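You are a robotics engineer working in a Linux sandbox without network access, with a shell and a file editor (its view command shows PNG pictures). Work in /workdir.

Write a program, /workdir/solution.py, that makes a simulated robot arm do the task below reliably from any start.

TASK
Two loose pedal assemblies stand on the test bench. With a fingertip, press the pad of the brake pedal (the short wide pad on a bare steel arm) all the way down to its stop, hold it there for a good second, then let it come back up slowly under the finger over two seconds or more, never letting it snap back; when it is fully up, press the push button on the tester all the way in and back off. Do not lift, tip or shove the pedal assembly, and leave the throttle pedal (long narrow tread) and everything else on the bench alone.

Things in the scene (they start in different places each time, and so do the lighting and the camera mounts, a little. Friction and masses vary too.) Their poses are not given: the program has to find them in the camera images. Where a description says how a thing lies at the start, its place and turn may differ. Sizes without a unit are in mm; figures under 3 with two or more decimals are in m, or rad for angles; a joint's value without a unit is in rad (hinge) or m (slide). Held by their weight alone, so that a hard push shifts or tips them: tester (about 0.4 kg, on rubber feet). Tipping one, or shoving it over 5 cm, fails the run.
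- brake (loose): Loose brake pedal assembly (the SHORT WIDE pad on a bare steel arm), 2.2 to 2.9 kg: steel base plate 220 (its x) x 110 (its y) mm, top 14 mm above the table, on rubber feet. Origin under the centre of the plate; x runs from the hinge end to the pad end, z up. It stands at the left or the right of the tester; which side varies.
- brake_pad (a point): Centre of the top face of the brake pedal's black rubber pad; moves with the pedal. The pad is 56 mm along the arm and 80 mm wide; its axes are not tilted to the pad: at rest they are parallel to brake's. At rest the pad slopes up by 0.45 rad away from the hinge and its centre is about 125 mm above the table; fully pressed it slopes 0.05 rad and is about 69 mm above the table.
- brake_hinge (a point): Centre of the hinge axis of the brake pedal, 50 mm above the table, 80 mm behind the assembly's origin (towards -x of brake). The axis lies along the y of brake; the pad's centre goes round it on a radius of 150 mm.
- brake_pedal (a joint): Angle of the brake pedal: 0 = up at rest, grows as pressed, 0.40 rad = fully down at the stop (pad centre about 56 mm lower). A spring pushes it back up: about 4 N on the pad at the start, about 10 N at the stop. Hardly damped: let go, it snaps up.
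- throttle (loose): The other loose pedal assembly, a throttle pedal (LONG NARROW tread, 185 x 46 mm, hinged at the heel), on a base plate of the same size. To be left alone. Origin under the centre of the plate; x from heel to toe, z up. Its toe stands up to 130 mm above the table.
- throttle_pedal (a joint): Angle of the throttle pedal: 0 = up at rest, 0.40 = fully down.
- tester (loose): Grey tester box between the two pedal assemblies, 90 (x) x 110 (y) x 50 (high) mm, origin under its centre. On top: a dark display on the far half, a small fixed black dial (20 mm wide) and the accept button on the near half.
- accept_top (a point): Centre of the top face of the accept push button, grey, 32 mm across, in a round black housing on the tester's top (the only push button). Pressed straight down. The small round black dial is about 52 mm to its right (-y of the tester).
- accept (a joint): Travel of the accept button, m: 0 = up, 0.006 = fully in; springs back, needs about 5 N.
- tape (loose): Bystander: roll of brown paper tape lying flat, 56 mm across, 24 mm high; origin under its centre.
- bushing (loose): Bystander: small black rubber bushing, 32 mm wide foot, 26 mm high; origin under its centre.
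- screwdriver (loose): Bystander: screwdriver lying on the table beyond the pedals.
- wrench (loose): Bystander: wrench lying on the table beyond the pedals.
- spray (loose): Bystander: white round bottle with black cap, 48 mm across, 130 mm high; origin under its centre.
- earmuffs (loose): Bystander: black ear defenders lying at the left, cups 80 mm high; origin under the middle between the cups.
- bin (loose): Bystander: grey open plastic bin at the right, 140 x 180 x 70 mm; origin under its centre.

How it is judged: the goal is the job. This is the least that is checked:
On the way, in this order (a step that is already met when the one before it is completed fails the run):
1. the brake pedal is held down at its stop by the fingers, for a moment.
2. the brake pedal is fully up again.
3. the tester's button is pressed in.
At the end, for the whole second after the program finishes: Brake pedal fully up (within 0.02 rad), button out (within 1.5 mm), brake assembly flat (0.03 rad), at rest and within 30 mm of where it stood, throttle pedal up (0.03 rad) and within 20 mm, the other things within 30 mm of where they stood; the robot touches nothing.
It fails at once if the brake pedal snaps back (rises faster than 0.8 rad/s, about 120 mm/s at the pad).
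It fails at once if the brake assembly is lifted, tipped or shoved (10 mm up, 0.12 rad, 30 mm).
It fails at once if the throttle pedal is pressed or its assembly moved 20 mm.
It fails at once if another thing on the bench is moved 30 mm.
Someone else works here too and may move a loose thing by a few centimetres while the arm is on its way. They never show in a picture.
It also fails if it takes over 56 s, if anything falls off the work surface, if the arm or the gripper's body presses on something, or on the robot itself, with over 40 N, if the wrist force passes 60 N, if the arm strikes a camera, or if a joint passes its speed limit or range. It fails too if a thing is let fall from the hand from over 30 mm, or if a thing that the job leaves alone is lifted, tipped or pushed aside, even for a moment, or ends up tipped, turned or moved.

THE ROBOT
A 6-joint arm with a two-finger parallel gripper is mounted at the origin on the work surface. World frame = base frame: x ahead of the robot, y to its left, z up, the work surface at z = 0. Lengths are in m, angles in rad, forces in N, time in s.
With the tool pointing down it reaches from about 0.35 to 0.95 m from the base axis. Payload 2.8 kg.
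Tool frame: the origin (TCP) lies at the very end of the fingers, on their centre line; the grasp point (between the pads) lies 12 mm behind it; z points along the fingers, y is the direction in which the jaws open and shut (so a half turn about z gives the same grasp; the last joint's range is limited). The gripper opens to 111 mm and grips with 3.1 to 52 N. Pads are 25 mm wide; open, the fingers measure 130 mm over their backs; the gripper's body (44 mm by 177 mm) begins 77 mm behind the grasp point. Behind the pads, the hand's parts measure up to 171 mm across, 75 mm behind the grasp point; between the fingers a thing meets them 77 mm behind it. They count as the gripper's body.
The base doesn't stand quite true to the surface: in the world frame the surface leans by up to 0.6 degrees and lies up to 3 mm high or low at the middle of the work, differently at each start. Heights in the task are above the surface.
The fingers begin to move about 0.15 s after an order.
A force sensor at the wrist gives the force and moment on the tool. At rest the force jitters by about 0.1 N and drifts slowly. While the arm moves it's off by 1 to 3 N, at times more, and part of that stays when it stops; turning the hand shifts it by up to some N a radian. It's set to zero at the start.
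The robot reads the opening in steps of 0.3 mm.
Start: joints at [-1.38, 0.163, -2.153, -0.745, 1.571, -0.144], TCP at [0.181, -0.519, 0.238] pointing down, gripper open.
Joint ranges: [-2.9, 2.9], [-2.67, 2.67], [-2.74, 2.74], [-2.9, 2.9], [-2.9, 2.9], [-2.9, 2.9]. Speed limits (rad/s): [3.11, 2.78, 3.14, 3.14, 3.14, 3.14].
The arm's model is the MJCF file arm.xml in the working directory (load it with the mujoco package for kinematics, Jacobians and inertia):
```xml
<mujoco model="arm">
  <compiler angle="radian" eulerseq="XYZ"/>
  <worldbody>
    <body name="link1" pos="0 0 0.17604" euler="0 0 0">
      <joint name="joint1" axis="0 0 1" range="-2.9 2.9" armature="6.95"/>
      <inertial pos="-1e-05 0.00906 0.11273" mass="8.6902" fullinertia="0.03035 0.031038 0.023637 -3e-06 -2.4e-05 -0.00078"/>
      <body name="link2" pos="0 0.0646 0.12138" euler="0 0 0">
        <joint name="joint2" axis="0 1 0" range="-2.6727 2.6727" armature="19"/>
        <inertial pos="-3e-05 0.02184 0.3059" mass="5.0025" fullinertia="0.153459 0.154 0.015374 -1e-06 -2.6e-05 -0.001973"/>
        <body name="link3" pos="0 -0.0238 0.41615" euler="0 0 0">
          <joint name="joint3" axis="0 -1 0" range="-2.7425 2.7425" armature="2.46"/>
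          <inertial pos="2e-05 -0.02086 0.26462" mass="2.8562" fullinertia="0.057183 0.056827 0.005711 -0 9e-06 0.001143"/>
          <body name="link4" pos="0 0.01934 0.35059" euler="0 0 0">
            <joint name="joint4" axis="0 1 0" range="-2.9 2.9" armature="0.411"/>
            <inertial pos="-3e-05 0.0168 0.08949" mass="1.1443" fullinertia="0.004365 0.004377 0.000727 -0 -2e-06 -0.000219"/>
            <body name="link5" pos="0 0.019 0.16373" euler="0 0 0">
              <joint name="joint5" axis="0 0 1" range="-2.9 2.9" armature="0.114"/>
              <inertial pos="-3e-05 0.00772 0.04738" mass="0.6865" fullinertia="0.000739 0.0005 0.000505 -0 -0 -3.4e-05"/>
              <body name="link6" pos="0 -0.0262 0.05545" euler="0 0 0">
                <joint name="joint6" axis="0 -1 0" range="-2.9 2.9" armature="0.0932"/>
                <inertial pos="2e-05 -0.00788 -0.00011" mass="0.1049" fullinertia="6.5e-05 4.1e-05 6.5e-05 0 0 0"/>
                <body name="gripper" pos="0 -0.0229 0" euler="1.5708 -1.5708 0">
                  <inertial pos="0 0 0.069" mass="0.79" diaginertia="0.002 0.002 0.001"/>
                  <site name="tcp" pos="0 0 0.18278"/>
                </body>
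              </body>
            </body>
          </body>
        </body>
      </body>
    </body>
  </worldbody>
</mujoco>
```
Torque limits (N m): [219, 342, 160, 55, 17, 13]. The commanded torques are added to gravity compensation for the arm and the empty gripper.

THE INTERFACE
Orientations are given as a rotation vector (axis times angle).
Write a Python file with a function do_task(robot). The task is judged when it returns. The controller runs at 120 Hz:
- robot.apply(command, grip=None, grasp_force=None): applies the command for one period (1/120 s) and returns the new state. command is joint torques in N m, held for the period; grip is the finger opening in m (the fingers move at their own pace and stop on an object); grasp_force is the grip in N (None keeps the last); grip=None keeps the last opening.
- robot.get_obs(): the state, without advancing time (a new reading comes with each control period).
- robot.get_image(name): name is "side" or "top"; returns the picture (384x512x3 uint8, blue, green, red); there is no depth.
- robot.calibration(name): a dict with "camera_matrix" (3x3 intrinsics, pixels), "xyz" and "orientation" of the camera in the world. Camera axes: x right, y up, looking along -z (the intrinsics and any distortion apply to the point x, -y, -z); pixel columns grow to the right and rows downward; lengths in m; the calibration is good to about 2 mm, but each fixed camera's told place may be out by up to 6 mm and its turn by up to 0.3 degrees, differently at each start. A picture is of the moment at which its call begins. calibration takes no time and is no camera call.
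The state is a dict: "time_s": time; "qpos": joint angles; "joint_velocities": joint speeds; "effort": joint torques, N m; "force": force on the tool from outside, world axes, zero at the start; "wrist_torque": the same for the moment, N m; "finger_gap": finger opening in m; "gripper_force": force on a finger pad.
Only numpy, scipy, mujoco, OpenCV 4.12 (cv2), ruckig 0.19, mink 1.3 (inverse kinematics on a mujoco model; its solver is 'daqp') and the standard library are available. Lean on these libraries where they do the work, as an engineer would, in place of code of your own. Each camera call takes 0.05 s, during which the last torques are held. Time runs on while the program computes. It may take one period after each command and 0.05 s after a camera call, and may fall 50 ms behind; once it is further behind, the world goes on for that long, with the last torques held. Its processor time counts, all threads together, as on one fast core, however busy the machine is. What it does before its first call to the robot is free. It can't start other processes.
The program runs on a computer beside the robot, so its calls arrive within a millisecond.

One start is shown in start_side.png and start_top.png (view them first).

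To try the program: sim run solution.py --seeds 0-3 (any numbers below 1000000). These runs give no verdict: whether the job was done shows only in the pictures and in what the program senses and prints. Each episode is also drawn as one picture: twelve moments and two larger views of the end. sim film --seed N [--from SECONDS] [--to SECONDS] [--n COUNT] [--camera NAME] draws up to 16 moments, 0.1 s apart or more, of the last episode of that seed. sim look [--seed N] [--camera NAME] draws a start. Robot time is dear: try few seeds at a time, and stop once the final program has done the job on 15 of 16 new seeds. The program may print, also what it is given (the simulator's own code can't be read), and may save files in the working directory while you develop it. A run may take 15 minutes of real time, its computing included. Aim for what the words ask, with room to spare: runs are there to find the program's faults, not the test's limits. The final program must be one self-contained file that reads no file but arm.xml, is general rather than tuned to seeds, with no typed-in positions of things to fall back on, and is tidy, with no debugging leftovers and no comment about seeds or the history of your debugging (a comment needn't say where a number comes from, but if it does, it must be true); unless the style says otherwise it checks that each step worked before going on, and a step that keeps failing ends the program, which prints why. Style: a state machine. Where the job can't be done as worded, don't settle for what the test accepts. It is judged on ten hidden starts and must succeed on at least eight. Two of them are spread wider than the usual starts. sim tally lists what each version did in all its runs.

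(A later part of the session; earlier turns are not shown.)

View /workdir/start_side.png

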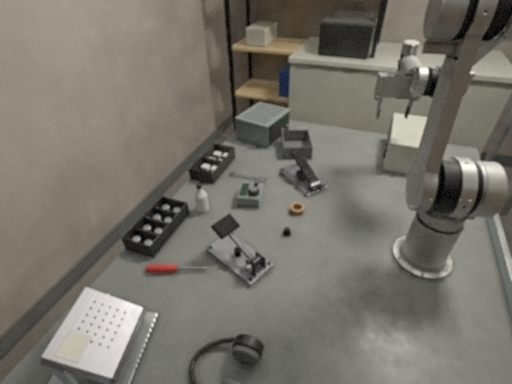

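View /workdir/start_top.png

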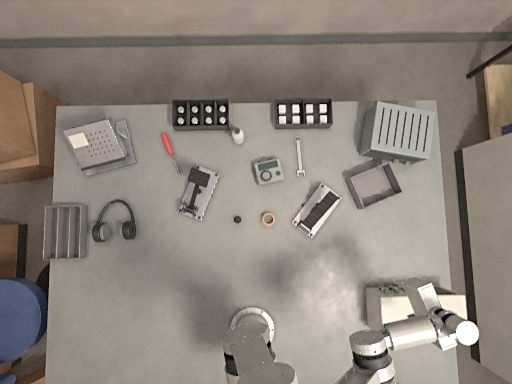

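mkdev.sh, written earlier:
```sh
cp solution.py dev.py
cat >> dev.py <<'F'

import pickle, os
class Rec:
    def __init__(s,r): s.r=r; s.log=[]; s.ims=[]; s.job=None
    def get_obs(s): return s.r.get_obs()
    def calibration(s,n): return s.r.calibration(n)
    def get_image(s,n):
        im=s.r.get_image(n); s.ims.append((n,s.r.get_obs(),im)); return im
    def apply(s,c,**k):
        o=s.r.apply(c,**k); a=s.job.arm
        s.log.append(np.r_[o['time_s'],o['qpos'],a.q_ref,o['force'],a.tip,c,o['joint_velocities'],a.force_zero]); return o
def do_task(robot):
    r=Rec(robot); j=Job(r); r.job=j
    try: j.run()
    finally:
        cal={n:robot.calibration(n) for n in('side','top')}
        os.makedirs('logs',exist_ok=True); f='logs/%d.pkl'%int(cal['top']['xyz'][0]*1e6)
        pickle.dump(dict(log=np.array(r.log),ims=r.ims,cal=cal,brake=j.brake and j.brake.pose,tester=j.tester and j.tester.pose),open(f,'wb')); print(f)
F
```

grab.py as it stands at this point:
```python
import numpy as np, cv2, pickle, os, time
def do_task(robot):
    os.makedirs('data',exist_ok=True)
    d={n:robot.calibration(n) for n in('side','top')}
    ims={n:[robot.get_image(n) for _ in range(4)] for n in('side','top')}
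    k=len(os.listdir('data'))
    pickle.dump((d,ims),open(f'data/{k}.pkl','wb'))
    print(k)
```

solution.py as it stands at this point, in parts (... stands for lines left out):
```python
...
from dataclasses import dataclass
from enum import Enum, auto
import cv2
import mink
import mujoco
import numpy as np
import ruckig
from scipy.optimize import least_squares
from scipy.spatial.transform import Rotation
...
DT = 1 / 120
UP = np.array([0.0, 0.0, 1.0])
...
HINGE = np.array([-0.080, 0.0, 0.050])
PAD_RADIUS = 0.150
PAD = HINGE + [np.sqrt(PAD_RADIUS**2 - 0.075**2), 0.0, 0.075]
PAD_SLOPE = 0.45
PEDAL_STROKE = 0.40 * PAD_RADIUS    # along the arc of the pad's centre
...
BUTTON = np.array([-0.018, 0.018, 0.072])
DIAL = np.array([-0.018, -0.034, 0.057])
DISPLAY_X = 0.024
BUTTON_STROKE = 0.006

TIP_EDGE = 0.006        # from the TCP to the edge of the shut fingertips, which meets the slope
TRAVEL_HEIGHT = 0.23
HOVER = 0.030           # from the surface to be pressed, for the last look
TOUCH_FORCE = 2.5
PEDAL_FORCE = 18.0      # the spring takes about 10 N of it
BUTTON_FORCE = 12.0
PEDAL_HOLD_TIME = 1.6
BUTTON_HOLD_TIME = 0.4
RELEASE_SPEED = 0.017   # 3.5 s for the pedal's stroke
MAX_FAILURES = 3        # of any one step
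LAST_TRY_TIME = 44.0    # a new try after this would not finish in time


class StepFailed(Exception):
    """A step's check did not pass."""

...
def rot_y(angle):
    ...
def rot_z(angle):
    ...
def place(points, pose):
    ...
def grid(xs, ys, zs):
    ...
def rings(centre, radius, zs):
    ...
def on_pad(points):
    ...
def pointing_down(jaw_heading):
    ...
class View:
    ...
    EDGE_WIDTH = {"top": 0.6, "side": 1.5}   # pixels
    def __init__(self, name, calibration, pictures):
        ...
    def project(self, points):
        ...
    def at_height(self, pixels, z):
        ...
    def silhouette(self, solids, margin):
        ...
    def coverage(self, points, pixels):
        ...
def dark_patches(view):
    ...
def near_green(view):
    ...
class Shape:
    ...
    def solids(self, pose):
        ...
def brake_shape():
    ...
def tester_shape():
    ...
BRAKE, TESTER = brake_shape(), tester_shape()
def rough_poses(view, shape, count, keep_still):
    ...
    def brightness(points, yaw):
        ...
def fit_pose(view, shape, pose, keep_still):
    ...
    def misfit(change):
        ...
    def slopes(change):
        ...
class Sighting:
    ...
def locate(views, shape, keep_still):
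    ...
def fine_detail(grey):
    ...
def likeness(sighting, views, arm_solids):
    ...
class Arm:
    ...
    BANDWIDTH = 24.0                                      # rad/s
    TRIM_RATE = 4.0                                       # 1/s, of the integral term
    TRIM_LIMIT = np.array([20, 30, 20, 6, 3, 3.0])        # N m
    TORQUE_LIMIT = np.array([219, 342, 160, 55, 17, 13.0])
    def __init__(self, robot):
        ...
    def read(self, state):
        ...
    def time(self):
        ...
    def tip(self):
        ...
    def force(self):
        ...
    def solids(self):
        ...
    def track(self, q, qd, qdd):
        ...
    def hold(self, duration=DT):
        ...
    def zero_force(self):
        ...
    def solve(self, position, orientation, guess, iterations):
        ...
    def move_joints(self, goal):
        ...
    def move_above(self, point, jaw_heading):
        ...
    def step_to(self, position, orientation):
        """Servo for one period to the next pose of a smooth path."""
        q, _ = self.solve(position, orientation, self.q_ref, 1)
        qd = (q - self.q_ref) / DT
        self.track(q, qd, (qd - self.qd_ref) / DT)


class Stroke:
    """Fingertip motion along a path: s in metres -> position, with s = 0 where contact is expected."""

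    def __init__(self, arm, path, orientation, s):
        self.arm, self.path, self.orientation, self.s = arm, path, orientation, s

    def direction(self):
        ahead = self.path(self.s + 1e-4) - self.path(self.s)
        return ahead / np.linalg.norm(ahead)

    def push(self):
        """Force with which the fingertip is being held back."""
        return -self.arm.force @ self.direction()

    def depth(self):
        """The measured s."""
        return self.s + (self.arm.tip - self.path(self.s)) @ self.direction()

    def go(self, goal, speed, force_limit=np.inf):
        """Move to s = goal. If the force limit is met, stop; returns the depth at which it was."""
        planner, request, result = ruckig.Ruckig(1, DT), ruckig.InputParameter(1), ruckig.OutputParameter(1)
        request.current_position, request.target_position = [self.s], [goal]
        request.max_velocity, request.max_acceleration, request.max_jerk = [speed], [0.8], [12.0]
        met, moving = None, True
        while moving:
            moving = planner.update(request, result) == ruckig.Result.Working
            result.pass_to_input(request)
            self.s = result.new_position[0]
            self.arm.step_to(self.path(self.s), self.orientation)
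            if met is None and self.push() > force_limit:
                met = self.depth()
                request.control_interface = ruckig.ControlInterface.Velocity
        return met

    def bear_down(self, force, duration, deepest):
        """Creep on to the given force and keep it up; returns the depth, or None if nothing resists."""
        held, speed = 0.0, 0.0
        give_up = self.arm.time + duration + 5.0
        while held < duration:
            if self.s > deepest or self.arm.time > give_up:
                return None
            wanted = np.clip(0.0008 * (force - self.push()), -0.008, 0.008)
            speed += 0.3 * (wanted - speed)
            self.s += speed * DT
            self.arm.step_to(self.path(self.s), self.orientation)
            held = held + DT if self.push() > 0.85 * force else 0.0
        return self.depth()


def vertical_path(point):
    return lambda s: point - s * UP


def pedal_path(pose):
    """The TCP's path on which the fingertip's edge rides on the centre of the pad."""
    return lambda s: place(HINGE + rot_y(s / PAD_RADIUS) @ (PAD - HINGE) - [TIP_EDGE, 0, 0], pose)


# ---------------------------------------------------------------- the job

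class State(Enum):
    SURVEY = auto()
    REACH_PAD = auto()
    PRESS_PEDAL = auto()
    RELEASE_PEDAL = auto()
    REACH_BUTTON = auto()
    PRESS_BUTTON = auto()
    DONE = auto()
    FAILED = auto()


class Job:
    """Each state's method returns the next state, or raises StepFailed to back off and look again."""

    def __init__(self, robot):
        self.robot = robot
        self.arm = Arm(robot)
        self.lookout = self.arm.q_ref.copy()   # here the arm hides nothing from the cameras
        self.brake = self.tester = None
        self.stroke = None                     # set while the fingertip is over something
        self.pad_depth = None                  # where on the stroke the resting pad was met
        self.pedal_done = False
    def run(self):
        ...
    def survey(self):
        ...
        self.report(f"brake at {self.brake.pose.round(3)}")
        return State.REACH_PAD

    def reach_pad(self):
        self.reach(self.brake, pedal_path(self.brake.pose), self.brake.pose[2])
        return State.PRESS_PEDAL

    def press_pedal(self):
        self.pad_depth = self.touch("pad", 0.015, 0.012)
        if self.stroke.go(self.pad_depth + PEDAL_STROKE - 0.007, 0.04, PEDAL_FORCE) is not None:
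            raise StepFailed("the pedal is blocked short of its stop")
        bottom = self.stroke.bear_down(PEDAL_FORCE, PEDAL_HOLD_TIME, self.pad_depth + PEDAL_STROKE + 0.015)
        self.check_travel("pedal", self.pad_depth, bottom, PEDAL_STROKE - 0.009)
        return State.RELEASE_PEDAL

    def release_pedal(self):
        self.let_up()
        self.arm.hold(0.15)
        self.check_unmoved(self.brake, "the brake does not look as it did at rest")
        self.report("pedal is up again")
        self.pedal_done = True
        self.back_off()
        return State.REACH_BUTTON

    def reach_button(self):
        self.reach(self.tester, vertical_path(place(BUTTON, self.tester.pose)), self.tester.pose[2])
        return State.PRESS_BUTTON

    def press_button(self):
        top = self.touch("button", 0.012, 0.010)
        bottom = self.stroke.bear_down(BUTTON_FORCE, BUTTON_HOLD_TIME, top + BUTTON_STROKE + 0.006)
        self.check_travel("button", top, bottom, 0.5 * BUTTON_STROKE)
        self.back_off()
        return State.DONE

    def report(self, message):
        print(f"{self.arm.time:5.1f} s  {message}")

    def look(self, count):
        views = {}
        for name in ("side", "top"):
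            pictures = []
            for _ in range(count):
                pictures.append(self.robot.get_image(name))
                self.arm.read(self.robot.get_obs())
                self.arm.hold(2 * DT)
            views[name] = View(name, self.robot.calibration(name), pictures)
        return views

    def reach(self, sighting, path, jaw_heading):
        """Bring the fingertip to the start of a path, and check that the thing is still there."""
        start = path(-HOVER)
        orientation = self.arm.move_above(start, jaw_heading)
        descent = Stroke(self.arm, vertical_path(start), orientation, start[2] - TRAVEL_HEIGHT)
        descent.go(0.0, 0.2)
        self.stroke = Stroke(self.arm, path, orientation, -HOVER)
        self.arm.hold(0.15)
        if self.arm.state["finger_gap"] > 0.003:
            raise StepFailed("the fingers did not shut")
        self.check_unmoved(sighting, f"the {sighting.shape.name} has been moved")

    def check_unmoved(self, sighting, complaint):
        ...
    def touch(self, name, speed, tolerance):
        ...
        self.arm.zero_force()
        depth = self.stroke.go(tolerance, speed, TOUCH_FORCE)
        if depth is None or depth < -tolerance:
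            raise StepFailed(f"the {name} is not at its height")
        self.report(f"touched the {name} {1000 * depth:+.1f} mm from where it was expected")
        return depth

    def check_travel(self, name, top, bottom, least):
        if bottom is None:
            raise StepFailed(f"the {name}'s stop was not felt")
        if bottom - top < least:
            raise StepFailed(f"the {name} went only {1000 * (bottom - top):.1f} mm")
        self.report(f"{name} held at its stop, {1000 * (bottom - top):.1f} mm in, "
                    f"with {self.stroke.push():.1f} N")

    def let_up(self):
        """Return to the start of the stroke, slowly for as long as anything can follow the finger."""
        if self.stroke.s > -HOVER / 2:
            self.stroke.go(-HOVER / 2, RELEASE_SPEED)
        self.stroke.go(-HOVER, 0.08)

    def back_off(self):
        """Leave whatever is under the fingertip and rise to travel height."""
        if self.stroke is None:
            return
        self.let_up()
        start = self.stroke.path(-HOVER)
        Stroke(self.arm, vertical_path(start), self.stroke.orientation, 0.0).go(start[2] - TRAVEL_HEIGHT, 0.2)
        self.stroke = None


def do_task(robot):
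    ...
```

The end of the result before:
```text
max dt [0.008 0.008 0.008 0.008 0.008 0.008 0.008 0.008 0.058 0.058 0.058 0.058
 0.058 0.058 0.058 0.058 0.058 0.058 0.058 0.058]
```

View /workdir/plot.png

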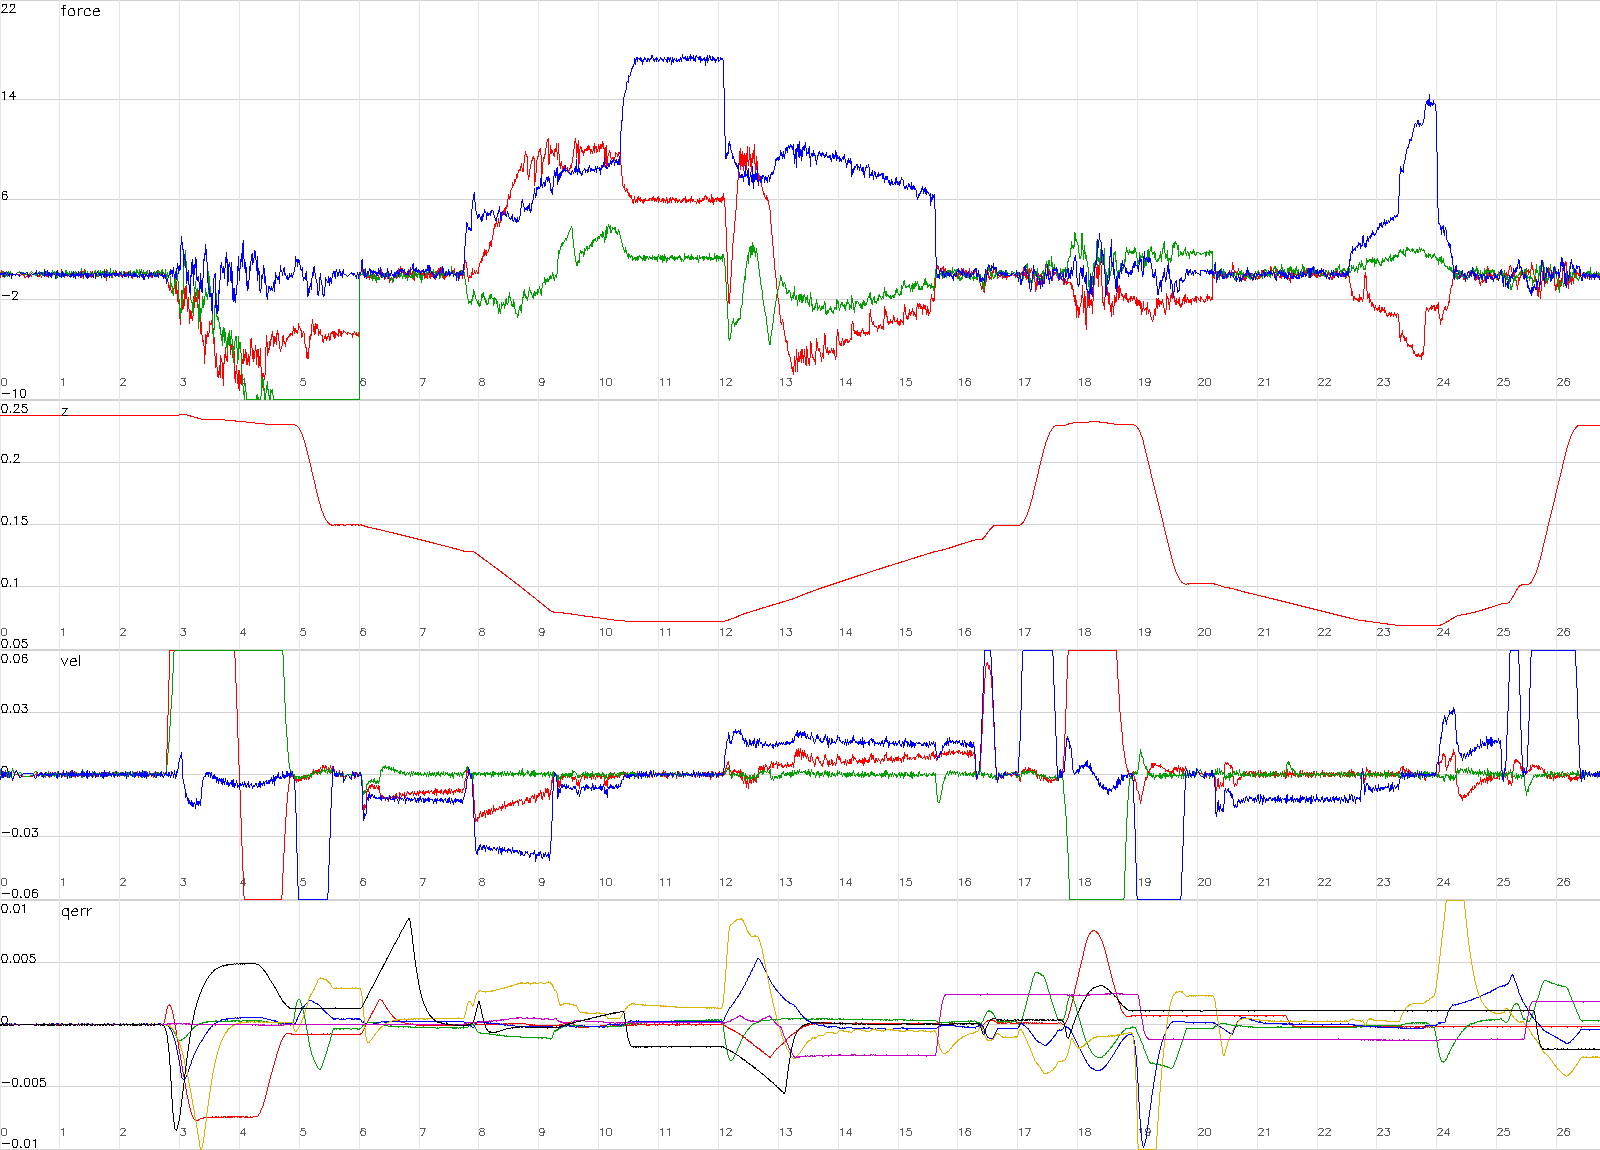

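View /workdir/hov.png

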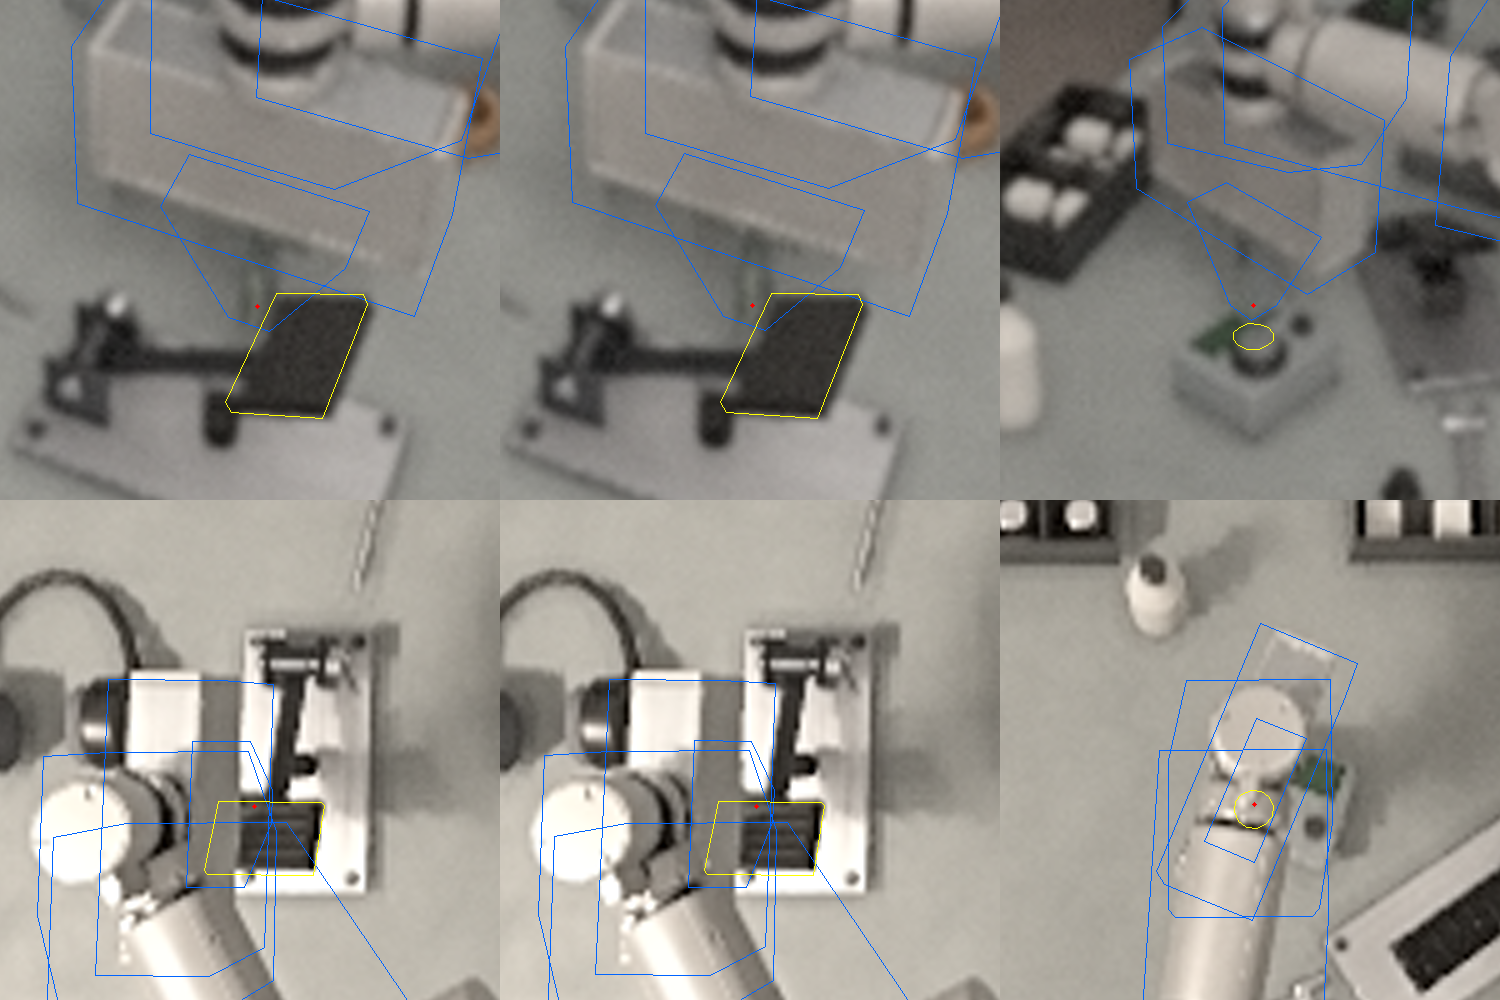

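```bash
cd /workdir; python - <<'E'
s=open('solution.py').read()
def rep(a,b):
    global s
    assert s.count(a)==1,a
    s=s.replace(a,b)
a=s.index('class Stroke:'); b=s.index('def vertical_path')
s=s[:a]+'''class Stroke:
    """Fingertip motion along a path: s in metres -> position, s = 0 where contact is expected.

    In contact the fingertip gives way to forces across the path, so it does not drag on the thing.
    """

    GIVE = 0.0008         # m/s for each newton
    MAX_SIDESTEP = 0.005
    FAINT_FORCE = 0.8     # just clear of the smoothed force's noise

    def __init__(self, arm, path, orientation, s):
        self.arm, self.path, self.orientation, self.s = arm, path, orientation, s
        self.sidestep = np.zeros(3)
        self.force = np.zeros(3)    # smoothed
        self.free_depth = s         # the depth at which the fingertip last felt nothing
        self.loaded_depth = None    # the depth at which it last bore a load

    def direction(self):
        ahead = self.path(self.s + 1e-4) - self.path(self.s)
        return ahead / np.linalg.norm(ahead)

    def push(self):
        """Force with which the fingertip is being held back."""
        return -self.force @ self.direction()

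    def depth(self):
        """The measured s."""
        return self.s + (self.arm.tip - self.path(self.s)) @ self.direction()

    def advance(self, s, compliant):
        """Servo for one period to the given s."""
        self.s = s
        if compliant and self.push() > TOUCH_FORCE:
            self.sidestep += self.GIVE * DT * (self.force + self.push() * self.direction())
            self.sidestep /= max(1.0, np.linalg.norm(self.sidestep) / self.MAX_SIDESTEP)
        self.arm.step_to(self.position(), self.orientation)
        self.force += 0.4 * (self.arm.force - self.force)
        if self.push() < self.FAINT_FORCE:
            self.free_depth = self.depth()
        elif self.push() > TOUCH_FORCE:
            self.loaded_depth = self.depth()

    def position(self):
        return self.path(self.s) + self.sidestep

    def go(self, goal, speed, force_limit=np.inf, compliant=False):
        """Move to s = goal, or stop on meeting the force limit; returns whether it was met."""
        planner = ruckig.Ruckig(1, DT)
        request, result = ruckig.InputParameter(1), ruckig.OutputParameter(1)
        request.current_position, request.target_position = [self.s], [goal]
        request.max_velocity, request.max_acceleration, request.max_jerk = [speed], [0.8], [12.0]
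        met, moving = False, True
        while moving:
            moving = planner.update(request, result) == ruckig.Result.Working
            result.pass_to_input(request)
            self.advance(result.new_position[0], compliant)
            if self.push() > force_limit:
                met = True
                request.control_interface = ruckig.ControlInterface.Velocity
        return met

    def bear_down(self, force, duration, deepest):
        """Creep on to the force and keep it up; returns the depth, or None if nothing resists."""
        held, speed = 0.0, 0.0
        give_up = self.arm.time + duration + 5.0
        while held < duration:
            if self.s > deepest or self.arm.time > give_up:
                return None
            wanted = np.clip(self.GIVE * (force - self.push()), -0.008, 0.008)
            speed += 0.3 * (wanted - speed)
            self.advance(self.s + speed * DT, compliant=True)
            held = held + DT if self.push() > 0.8 * force else 0.0
        return self.depth()


'''+s[b:]
a=s.index('    def press_pedal'); b=s.index('    def report')
s=s[:a]+'''    def press_pedal(self):
        self.pad_depth = self.touch(self.brake, 0.015, 0.014)
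        stop = self.pad_depth + PEDAL_STROKE
        if self.stroke.go(stop - 0.007, 0.03, PEDAL_FORCE, compliant=True):
            raise StepFailed("the pedal is blocked short of its stop")
        bottom = self.stroke.bear_down(PEDAL_FORCE, PEDAL_HOLD_TIME, stop + 0.015)
        self.check_travel("pedal", self.pad_depth, bottom, PEDAL_STROKE - 0.008)
        return State.RELEASE_PEDAL

    def release_pedal(self):
        self.let_up()
        shortfall = self.stroke.loaded_depth - self.pad_depth
        if shortfall > 0.005:
            raise StepFailed(f"the pedal left the finger {1000 * shortfall:.0f} mm short of rest")
        self.check_unmoved(self.brake)
        self.report(f"pedal followed the finger to {1000 * shortfall:+.1f} mm of where it was met")
        self.pedal_done = True
        self.back_off()
        return State.REACH_BUTTON

    def reach_button(self):
        self.reach(self.tester, vertical_path(place(BUTTON, self.tester.pose)))
        return State.PRESS_BUTTON

    def press_button(self):
        top = self.touch(self.tester, 0.012, 0.012)
        bottom = self.stroke.bear_down(BUTTON_FORCE, BUTTON_HOLD_TIME, top + BUTTON_STROKE + 0.006)
        self.check_travel("button", top, bottom, BUTTON_STROKE - 0.0015)
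        self.back_off()
        return State.DONE

'''+s[b:]
rep("self.reach(self.brake, pedal_path(self.brake.pose), self.brake.pose[2])","self.reach(self.brake, pedal_path(self.brake.pose))")
a=s.index('    def reach(self'); b=s.index('    def check_travel')
s=s[:a]+'''    def reach(self, sighting, path):
        """Bring the fingertip to the start of a path, and check that the thing is still there."""
        start = path(-HOVER)
        orientation = self.arm.move_above(start, sighting.pose[2])
        self.arm.zero_force()
        if self.arm.state["finger_gap"] > 0.003:
            raise StepFailed("the fingers did not shut")
        top = start[2] - TRAVEL_HEIGHT
        descent = Stroke(self.arm, vertical_path(start), orientation, top)
        if descent.go(0.0, 0.12, BUMP_FORCE):
            descent.go(top, 0.05)
            raise StepFailed("something is in the way")
        self.stroke = Stroke(self.arm, path, orientation, -HOVER)
        self.arm.hold(0.2)
        self.check_unmoved(sighting)

    def check_unmoved(self, sighting):
        match = likeness(sighting, self.look(1), self.arm.solids())
        if match is None:
            self.report(f"the arm hides the {sighting.shape.name}; going by touch")
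        elif match < MIN_LIKENESS:
            raise StepFailed(f"the {sighting.shape.name} has moved (likeness {match:.2f})")

    def touch(self, sighting, speed, tolerance):
        """Advance until the fingertip meets the thing; returns the depth at which it first did."""
        self.arm.zero_force()
        met = self.stroke.go(tolerance + 0.003, speed, TOUCH_FORCE)
        depth = self.stroke.free_depth
        if not met or abs(depth) > tolerance:
            raise StepFailed(f"the {sighting.shape.name} was not felt at its height")
        self.check_unmoved(sighting)
        self.report(f"met the {sighting.shape.name} {1000 * depth:+.1f} mm from where expected")
        return depth

'''+s[b:]
rep('''            self.stroke.go(-HOVER / 2, RELEASE_SPEED)
        self.stroke.go(-HOVER, 0.08)''','''            self.stroke.go(-HOVER / 2, RELEASE_SPEED, compliant=True)
        self.stroke.go(-HOVER, 0.05)''')
rep('''        start = self.stroke.path(-HOVER)
        Stroke(self.arm, vertical_path(start), self.stroke.orientation, 0.0).go(start[2] - TRAVEL_HEIGHT, 0.2)
''','''        start = self.stroke.position()
        ascent = Stroke(self.arm, vertical_path(start), self.stroke.orientation, 0.0)
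        ascent.go(start[2] - TRAVEL_HEIGHT, 0.2)
''')
rep("TOUCH_FORCE = 2.5\n","TOUCH_FORCE = 2.5\nBUMP_FORCE = 8.0\n")
rep("MAX_FAILURES = 3 ","MIN_LIKENESS = 0.75     # of a thing that has not moved, between two looks\nMAX_FAILURES = 3 ")
open('solution.py','w').write(s)
E
sh mkdev.sh; sed -i "s/k=len(os.listdir('data'))/k=int(d['top']['xyz'][0]*1e7)/; s/range(4)/range(3)/" grab.py; sim run grab.py --seeds 13-52 | grep -c ran; ls data | wc -l
cat > t4.py <<'E'
from solution import *
import solution,pickle,time,glob
np.set_printoptions(precision=3,suppress=True,linewidth=200)
T=[]
for k,f in enumerate(sorted(glob.glob('data/*'))):
    d,ims=pickle.load(open(f,'rb'))
    V={n:View(n,d[n],ims[n][:3]) for n in d}; no=lambda:0
    big=cv2.resize(ims['top'][0],None,fx=2,fy=2,interpolation=cv2.INTER_CUBIC); line=''
    for sh in(BRAKE,TESTER):
        L=[]
        for i,r in enumerate(rough_poses(V['top'],sh,8,no)):
            t,a=fit_pose(V['top'],sh,r,no); s,b=fit_pose(V['side'],sh,t,no)
            off=place(sh.target,s)-place(sh.target,t); ag=np.linalg.norm(off)<.03 and abs(s[2]-t[2])<.12
            L.append((a+b*(.7 if ag else .35),i,t,a,b,off[:2],s[2]-t[2]))
        L.sort(key=lambda x:-x[0]); B=L[0]
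        o=[l[0] for l in L if np.linalg.norm(l[2][:2]-B[2][:2])>.01 or np.cos(l[2][2]-B[2][2])<.99]
        line+=f' | {B[0]:.2f} 2nd {o[0]:.2f} rank {B[1]} {B[3]:.2f} {B[4]:.2f} {B[2]} {B[5]} {B[6]:.2f}'
        p=locate(V,sh,no).pose
        for i in(1,-1): cv2.polylines(big,[cv2.convexHull(((V['top'].project(sh.solids(p)[i])+.5)*2).astype(np.int32))],True,(0,255,255))
    print(k,line); u,v=(V['top'].project(np.array([.55,0,0]))*2).astype(int); t=big[v-120:v+120,u-240:u+240].copy(); cv2.putText(t,str(k),(5,20),0,.6,(0,0,255)); T.append(t)
while len(T)%28:T.append(T[0]*0)
for j in range(len(T)//28): cv2.imwrite(f'm{j}.png',np.vstack([np.hstack(T[i:i+4]) for i in range(28*j,28*j+28,4)]))
E
OMP_NUM_THREADS=1 python t4.py
```

```bash
cd /workdir; sim run dev.py --seeds 1-3
```

```text
40
53
0  | 1.31 2nd 0.90 rank 0 0.68 0.90 [0.442 0.314 3.127] [-0.008  0.   ] 0.00 | 1.37 2nd 0.63 rank 2 0.74 0.91 [ 0.643 -0.06   5.902] [-0.01   0.006] 0.06
1  | 1.34 2nd 0.65 rank 0 0.81 0.76 [ 0.563 -0.244  5.459] [ 0.002 -0.005] -0.01 | 1.16 2nd 0.87 rank 0 0.64 0.75 [0.616 0.064 0.255] [ 0.002 -0.006] -0.01
2  | 1.45 2nd 0.81 rank 1 0.87 0.82 [0.475 0.191 4.472] [0.008 0.007] -0.01 | 1.18 2nd 0.76 rank 0 0.73 0.63 [ 0.695 -0.013  6.028] [0.011 0.003] 0.03
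3  | 1.14 2nd 0.67 rank 2 0.71 0.62 [0.607 0.305 5.453] [-0.004  0.014] -0.00 | 1.10 2nd 0.86 rank 0 0.64 0.66 [0.611 0.1   6.105] [-0.003  0.011] 0.01
4  | 1.23 2nd 0.77 rank 0 0.76 0.68 [0.567 0.344 1.308] [-0.003  0.006] 0.00 | 1.00 2nd 0.85 rank 0 0.61 0.55 [ 0.574 -0.069  5.805] [ 0.004 -0.001] 0.01
5  | 1.13 2nd 0.70 rank 1 0.64 0.71 [0.389 0.228 5.527] [-0.001  0.008] -0.00 | 1.19 2nd 0.67 rank 0 0.71 0.68 [ 0.594 -0.    -0.036] [0.    0.008] 0.00
6  | 1.33 2nd 0.92 rank 0 0.80 0.76 [0.623 0.25  1.453] [-0.001  0.007] 0.00 | 1.25 2nd 0.66 rank 0 0.73 0.74 [ 0.554 -0.013  6.092] [0.002 0.007] 0.03
7  | 1.15 2nd 0.81 rank 0 0.62 0.77 [0.515 0.139 3.458] [-0.003  0.007] -0.00 | 0.97 2nd 0.79 rank 0 0.64 0.47 [ 0.568 -0.074  0.216] [-0.001  0.003] -0.00
8  | 1.17 2nd 0.88 rank 0 0.69 0.69 [0.602 0.164 2.473] [ 0.006 -0.008] -0.03 | 1.04 2nd 0.95 rank 0 0.58 0.66 [ 0.67  -0.093  5.887] [ 0.007 -0.017] -0.04
9  | 1.33 2nd 0.83 rank 0 0.80 0.75 [ 0.416 -0.378  4.256] [-0.009  0.001] 0.02 | 1.18 2nd 0.78 rank 0 0.80 0.55 [ 0.484 -0.004  0.139] [-0.012 -0.002] 0.01
10  | 1.03 2nd 0.74 rank 0 0.59 0.62 [0.416 0.156 1.908] [-0.006  0.007] -0.03 | 1.07 2nd 0.81 rank 0 0.59 0.68 [ 0.631 -0.063  5.924] [-0.008  0.004] -0.01
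11  | 1.17 2nd 0.64 rank 1 0.67 0.70 [ 0.576 -0.199  2.309] [-0.015  0.014] -0.02 | 1.20 2nd 0.70 rank 0 0.65 0.79 [0.616 0.071 0.119] [-0.013  0.006] 0.03
12  | 1.32 2nd 0.87 rank 0 0.79 0.76 [0.477 0.193 1.88 ] [0.009 0.004] 0.00 | 1.22 2nd 0.99 rank 0 0.70 0.74 [ 0.645 -0.073  0.001] [0.011 0.001] 0.04
Traceback (most recent call last):
  File "/workdir/t4.py", line 15, in <module>
    L.sort(key=lambda x:-x[0]); B=L[0]
                                  ~^^^
IndexError: list index out of range
```

```text
seed 1: ran (31.33 s, 0.1 s of it while the program computed)
  peaks (forces smoothed over 0.04 s; joint_speed as a share of its limit): {'wrist_N': 23.53, 'joint_speed': 0.57}
  printed:
      1.9 s  tester at [0.617 0.061 0.254]
      2.7 s  brake at [ 0.564 -0.246  5.459]
    LIKE 1509 0.9698214182484092
    LIKE 1463 0.9696055192626212
      8.1 s  met the brake +2.7 mm from where expected
     13.0 s  pedal held at its stop, 58.6 mm in, with 22.9 N
    LIKE 1521 0.9671265310812397
     18.1 s  pedal followed the finger to +0.1 mm of where it was met
    LIKE 810 0.9747610302602605
    LIKE 627 0.9437985956122684
     25.9 s  met the tester +0.1 mm from where expected
     27.0 s  button held at its stop, 6.0 mm in, with 11.9 N
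     30.0 s  DONE
    logs/470815.pkl
seed 2: ran (31.42 s)
  peaks (forces smoothed over 0.04 s; joint_speed as a share of its limit): {'wrist_N': 21.93, 'joint_speed': 0.57}
  printed:
      1.7 s  tester at [ 0.594  0.003 -0.026]
      2.9 s  brake at [0.389 0.231 5.528]
    LIKE 2602 0.9527717105235788
    LIKE 2454 0.9446088178051264
      8.5 s  met the brake -2.2 mm from where expected
     13.5 s  pedal held at its stop, 62.2 mm in, with 17.5 N
    LIKE 2602 0.9518468930869628
     18.6 s  pedal followed the finger to +0.3 mm of where it was met
    LIKE 748 0.9855284757839134
    LIKE 592 0.97665788274469
     25.9 s  met the tester +0.0 mm from where expected
     27.1 s  button held at its stop, 6.2 mm in, with 12.1 N
     30.1 s  DONE
    logs/469633.pkl
seed 3: ran (31.02 s, 0.05 s of it while the program computed)
  peaks (forces smoothed over 0.04 s; joint_speed as a share of its limit): {'wrist_N': 18.89, 'joint_speed': 0.39}
  printed:
      1.7 s  tester at [ 0.568 -0.073  0.215]
      2.8 s  brake at [0.514 0.142 3.458]
    LIKE 2551 0.9836253885493939
    LIKE 2408 0.9893587884779717
      8.5 s  met the brake +1.5 mm from where expected
     13.4 s  pedal held at its stop, 62.3 mm in, with 18.0 N
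    LIKE 2544 0.9870545112225136
     18.7 s  pedal followed the finger to +0.1 mm of where it was met
    LIKE 615 0.9870190147011085
    LIKE 439 0.9829298094907607
     25.4 s  met the tester +2.5 mm from where expected
     26.5 s  button held at its stop, 6.1 mm in, with 12.2 N
     29.7 s  DONE
    logs/472382.pkl
seed 1 drawn, picture: /workdir/pics/film_57_1.png
seed 2 drawn, picture: /workdir/pics/film_57_2.png
seed 3 drawn, picture: /workdir/pics/film_57_3.png
3 run
```

```bash
cd /workdir; python plot.py logs/470815.pkl; python - <<'E'
from solution import *
import pickle,glob
T=[]
for k,f in enumerate(sorted(glob.glob('data/*'))):
    d,ims=pickle.load(open(f,'rb')); V=View('top',d['top'],ims['top'][:3])
    b,g,r=cv2.split(np.log(V.colour)); t=g-(b+r)/2; p=cv2.blur(t,(5,5))-cv2.blur(t,(51,51))
    m=p[130:230,200:320].max(); print(k,round(float(m),3),int(np.median(V.colour)),end='; ')
    if m<.12: T.append(cv2.resize(ims['top'][0][100:270,150:370],None,fx=2.5,fy=2.5,interpolation=cv2.INTER_CUBIC))
cv2.imwrite('m.png',np.hstack(T[:4]))
E
```

View /workdir/plot.png

View /workdir/m.png

```text
max dt [0.008 0.008 0.058 0.058 0.058 0.058 0.058 0.058 0.058 0.058 0.058 0.058
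 0.058 0.058 0.058 0.058 0.058 0.058 0.058 0.058]
0 0.158 137; 1 0.167 156; 2 0.137 142; 3 0.1 134; 4 0.16 142; 5 0.115 141; 6 0.19 141; 7 0.129 140; 8 0.119 145; 9 0.185 151; 10 0.109 149; 11 0.164 149; 12 0.085 141; 13 0.078 146; 14 0.128 143; 15 0.14 150; 16 0.136 154; 17 0.175 138; 18 0.11 145; 19 0.157 139; 20 0.137 154; 21 0.095 147; 22 0.091 139; 23 0.16 145; 24 0.101 143; 25 0.138 144; 26 0.166 134; 27 0.142 146; 28 0.148 135; 29 0.136 142; 30 0.126 145; 31 0.174 147; 32 0.133 137; 33 0.118 138; 34 0.134 138; 35 0.17 145; 36 0.101 150; 37 0.134 139; 38 0.107 139; 39 0.127 145; 40 0.158 146; 41 0.098 142; 42 0.105 150; 43 0.102 157; 44 0.145 143; 45 0.144 143; 46 0.105 138; 47 0.106 147; 48 0.12 141; 49 0.107 150; 50 0.128 140; 51 0.147 150; 52 0.141 137;
```

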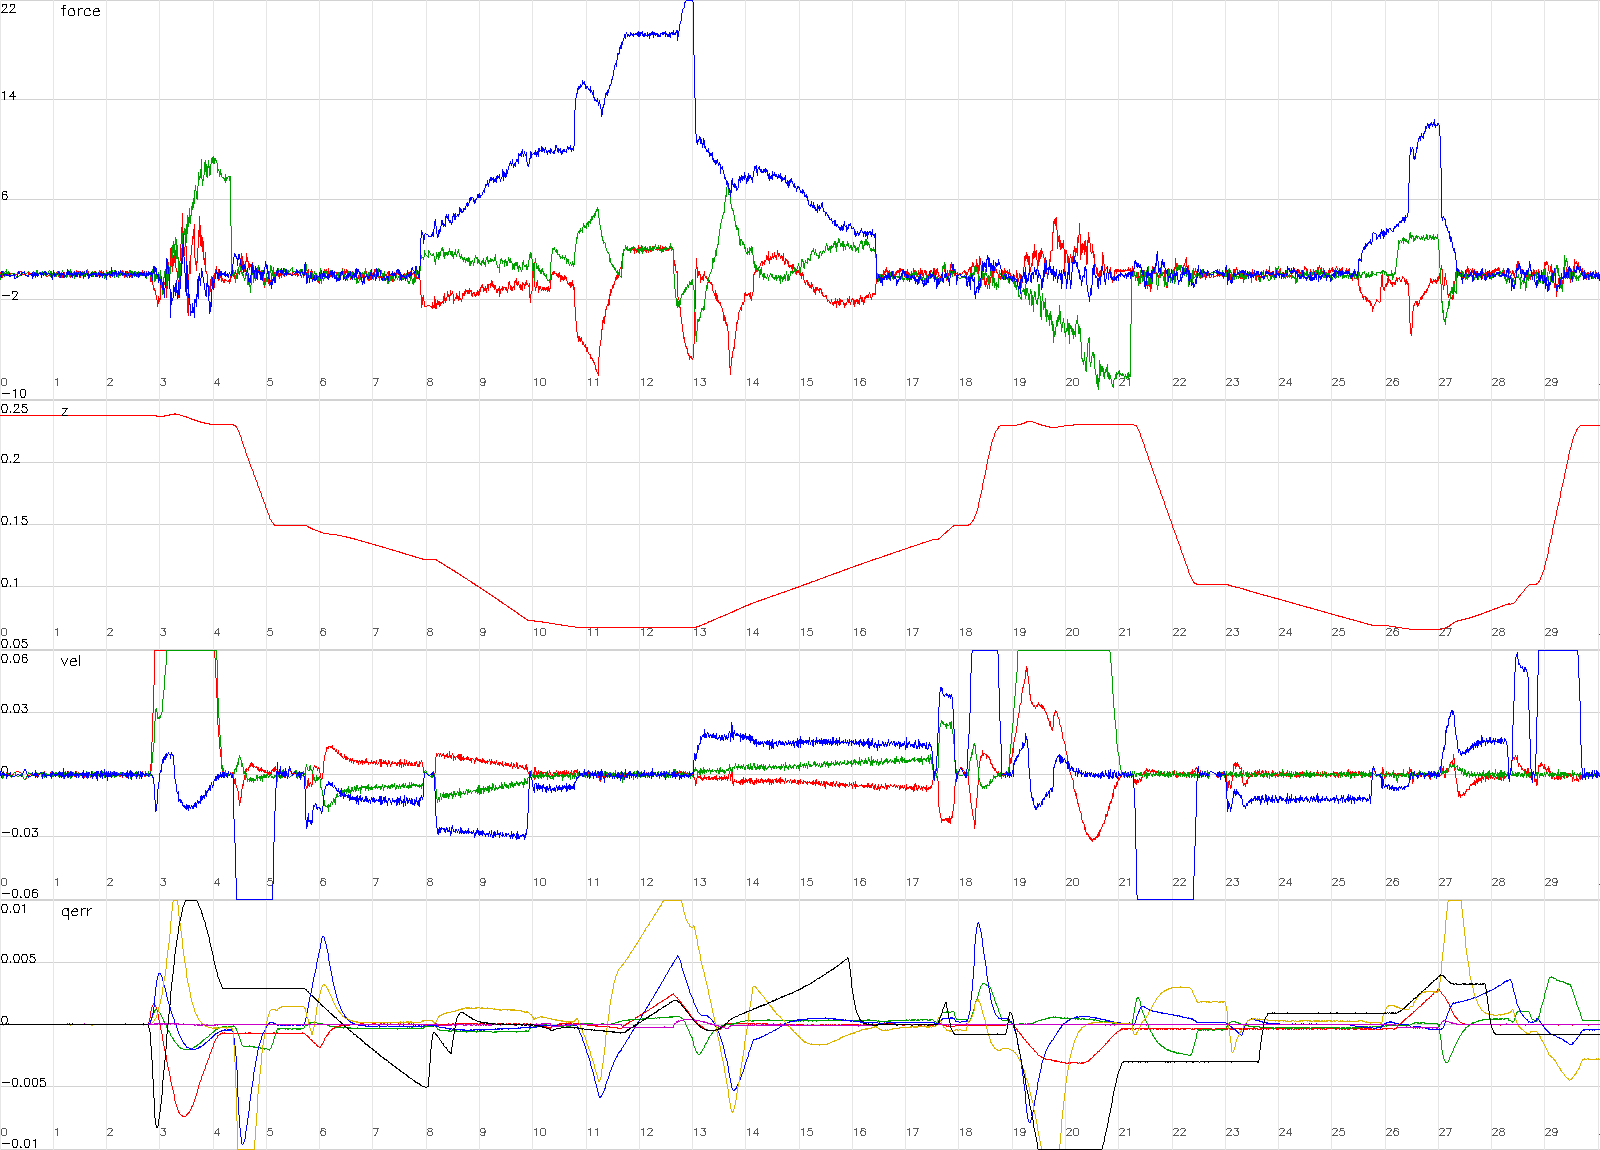

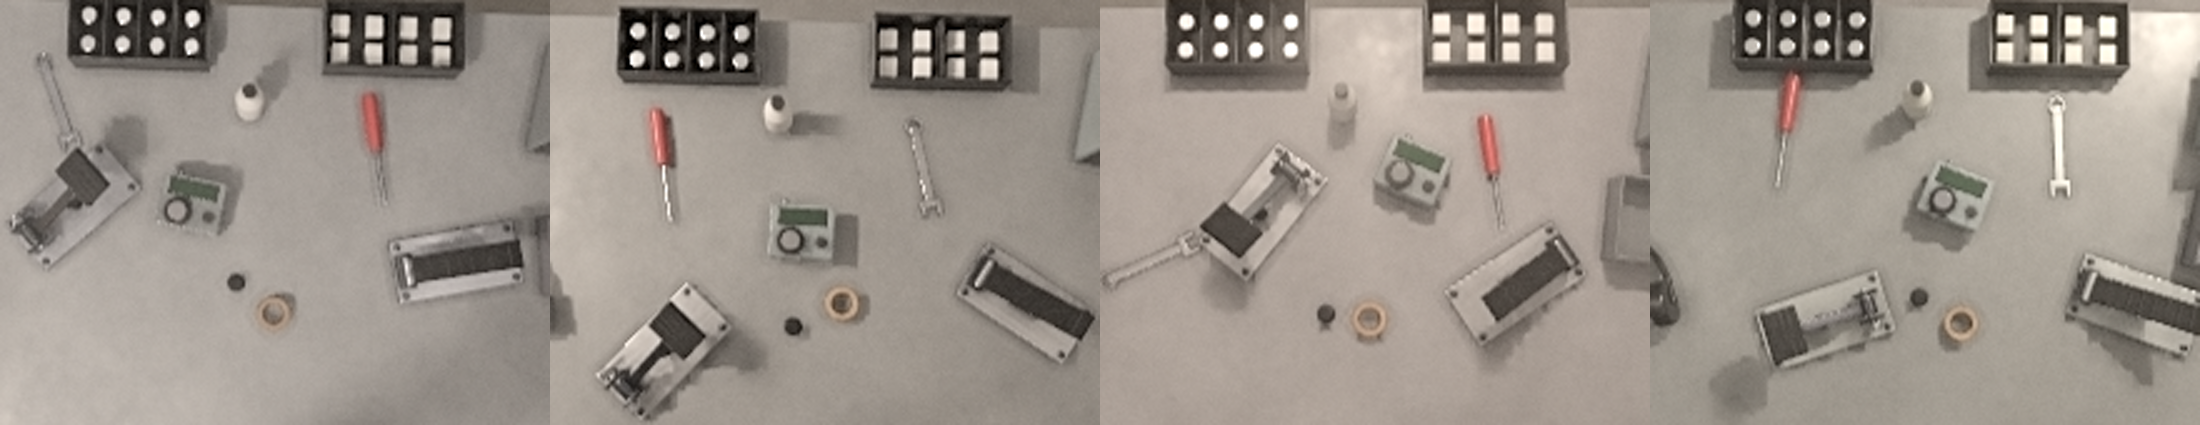

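```bash
cd /workdir; python - <<'E'
import pickle,glob,numpy as np,mujoco
np.set_printoptions(precision=2,suppress=True,linewidth=200)
m=mujoco.MjModel.from_xml_path('arm.xml'); d=mujoco.MjData(m)
from scipy.ndimage import gaussian_filter1d as gf
for f in glob.glob('logs/*'):
    L=pickle.load(open(f,'rb'))['log']; q=L[:,1:7]; qd=gf(L[:,25:31],3,axis=0); qdd=np.gradient(qd,axis=0)*120; tau=gf(L[:,19:25],3,axis=0)
    R=[];Gv=[]
    for i in range(len(L)):
        d.qpos[:]=q[i]; d.qvel[:]=0; mujoco.mj_forward(m,d); g=d.qfrc_bias.copy(); d.qvel[:]=qd[i]; mujoco.mj_forward(m,d); M=np.zeros((6,6)); mujoco.mj_fullM(m,d,M)
        R.append(tau[i]-M@qdd[i]-d.qfrc_bias+g); Gv.append(g)
    R=np.array(R); free=(L[:,18]>.135)|((L[:,0]>21)&(L[:,18]>.078)); print(f)
    for j in range(6):
        s=free&(abs(qd[:,j])>.006)
        if s.sum()<20: continue
        A=np.c_[np.sign(qd[s,j]),qd[s,j],np.ones(s.sum())]; c=np.linalg.lstsq(A,R[s,j])[0]; print('  ',j,c,np.std(A@c-R[s,j]).round(2))
E
```

```text
logs/478139.pkl
   0 [14.82 14.57 -0.09] 0.42
   1 [22.44 24.84 -0.01] 1.54
   2 [10.87  6.89 -0.02] 0.23
   3 [4.14 1.99 0.01] 0.1
   4 [ 1.   -1.52 -0.  ] 0.04
   5 [0.72 0.29 0.01] 0.01
logs/472382.pkl
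   0 [14.64 14.78 -0.05] 0.81
   1 [22.24 25.05  0.09] 1.63
   2 [10.74  7.87 -0.03] 0.24
   3 [4.13 2.   0.  ] 0.11
   4 [ 0.99 -1.28  0.  ] 0.04
   5 [ 0.7  0.3 -0. ] 0.04
logs/469633.pkl
   0 [14.77 14.58 -0.08] 0.41
   1 [22.02 25.48  0.17] 1.7
   2 [10.83  7.18 -0.01] 0.26
   3 [4.13 1.99 0.  ] 0.1
   5 [ 0.72  0.29 -0.  ] 0.01
logs/470815.pkl
   0 [14.9  14.71 -0.1 ] 0.33
   1 [22.74 24.84  0.04] 1.34
   2 [10.93  7.05 -0.04] 0.24
   3 [4.14 1.98 0.  ] 0.1
   5 [0.72 0.29 0.  ] 0.02
```

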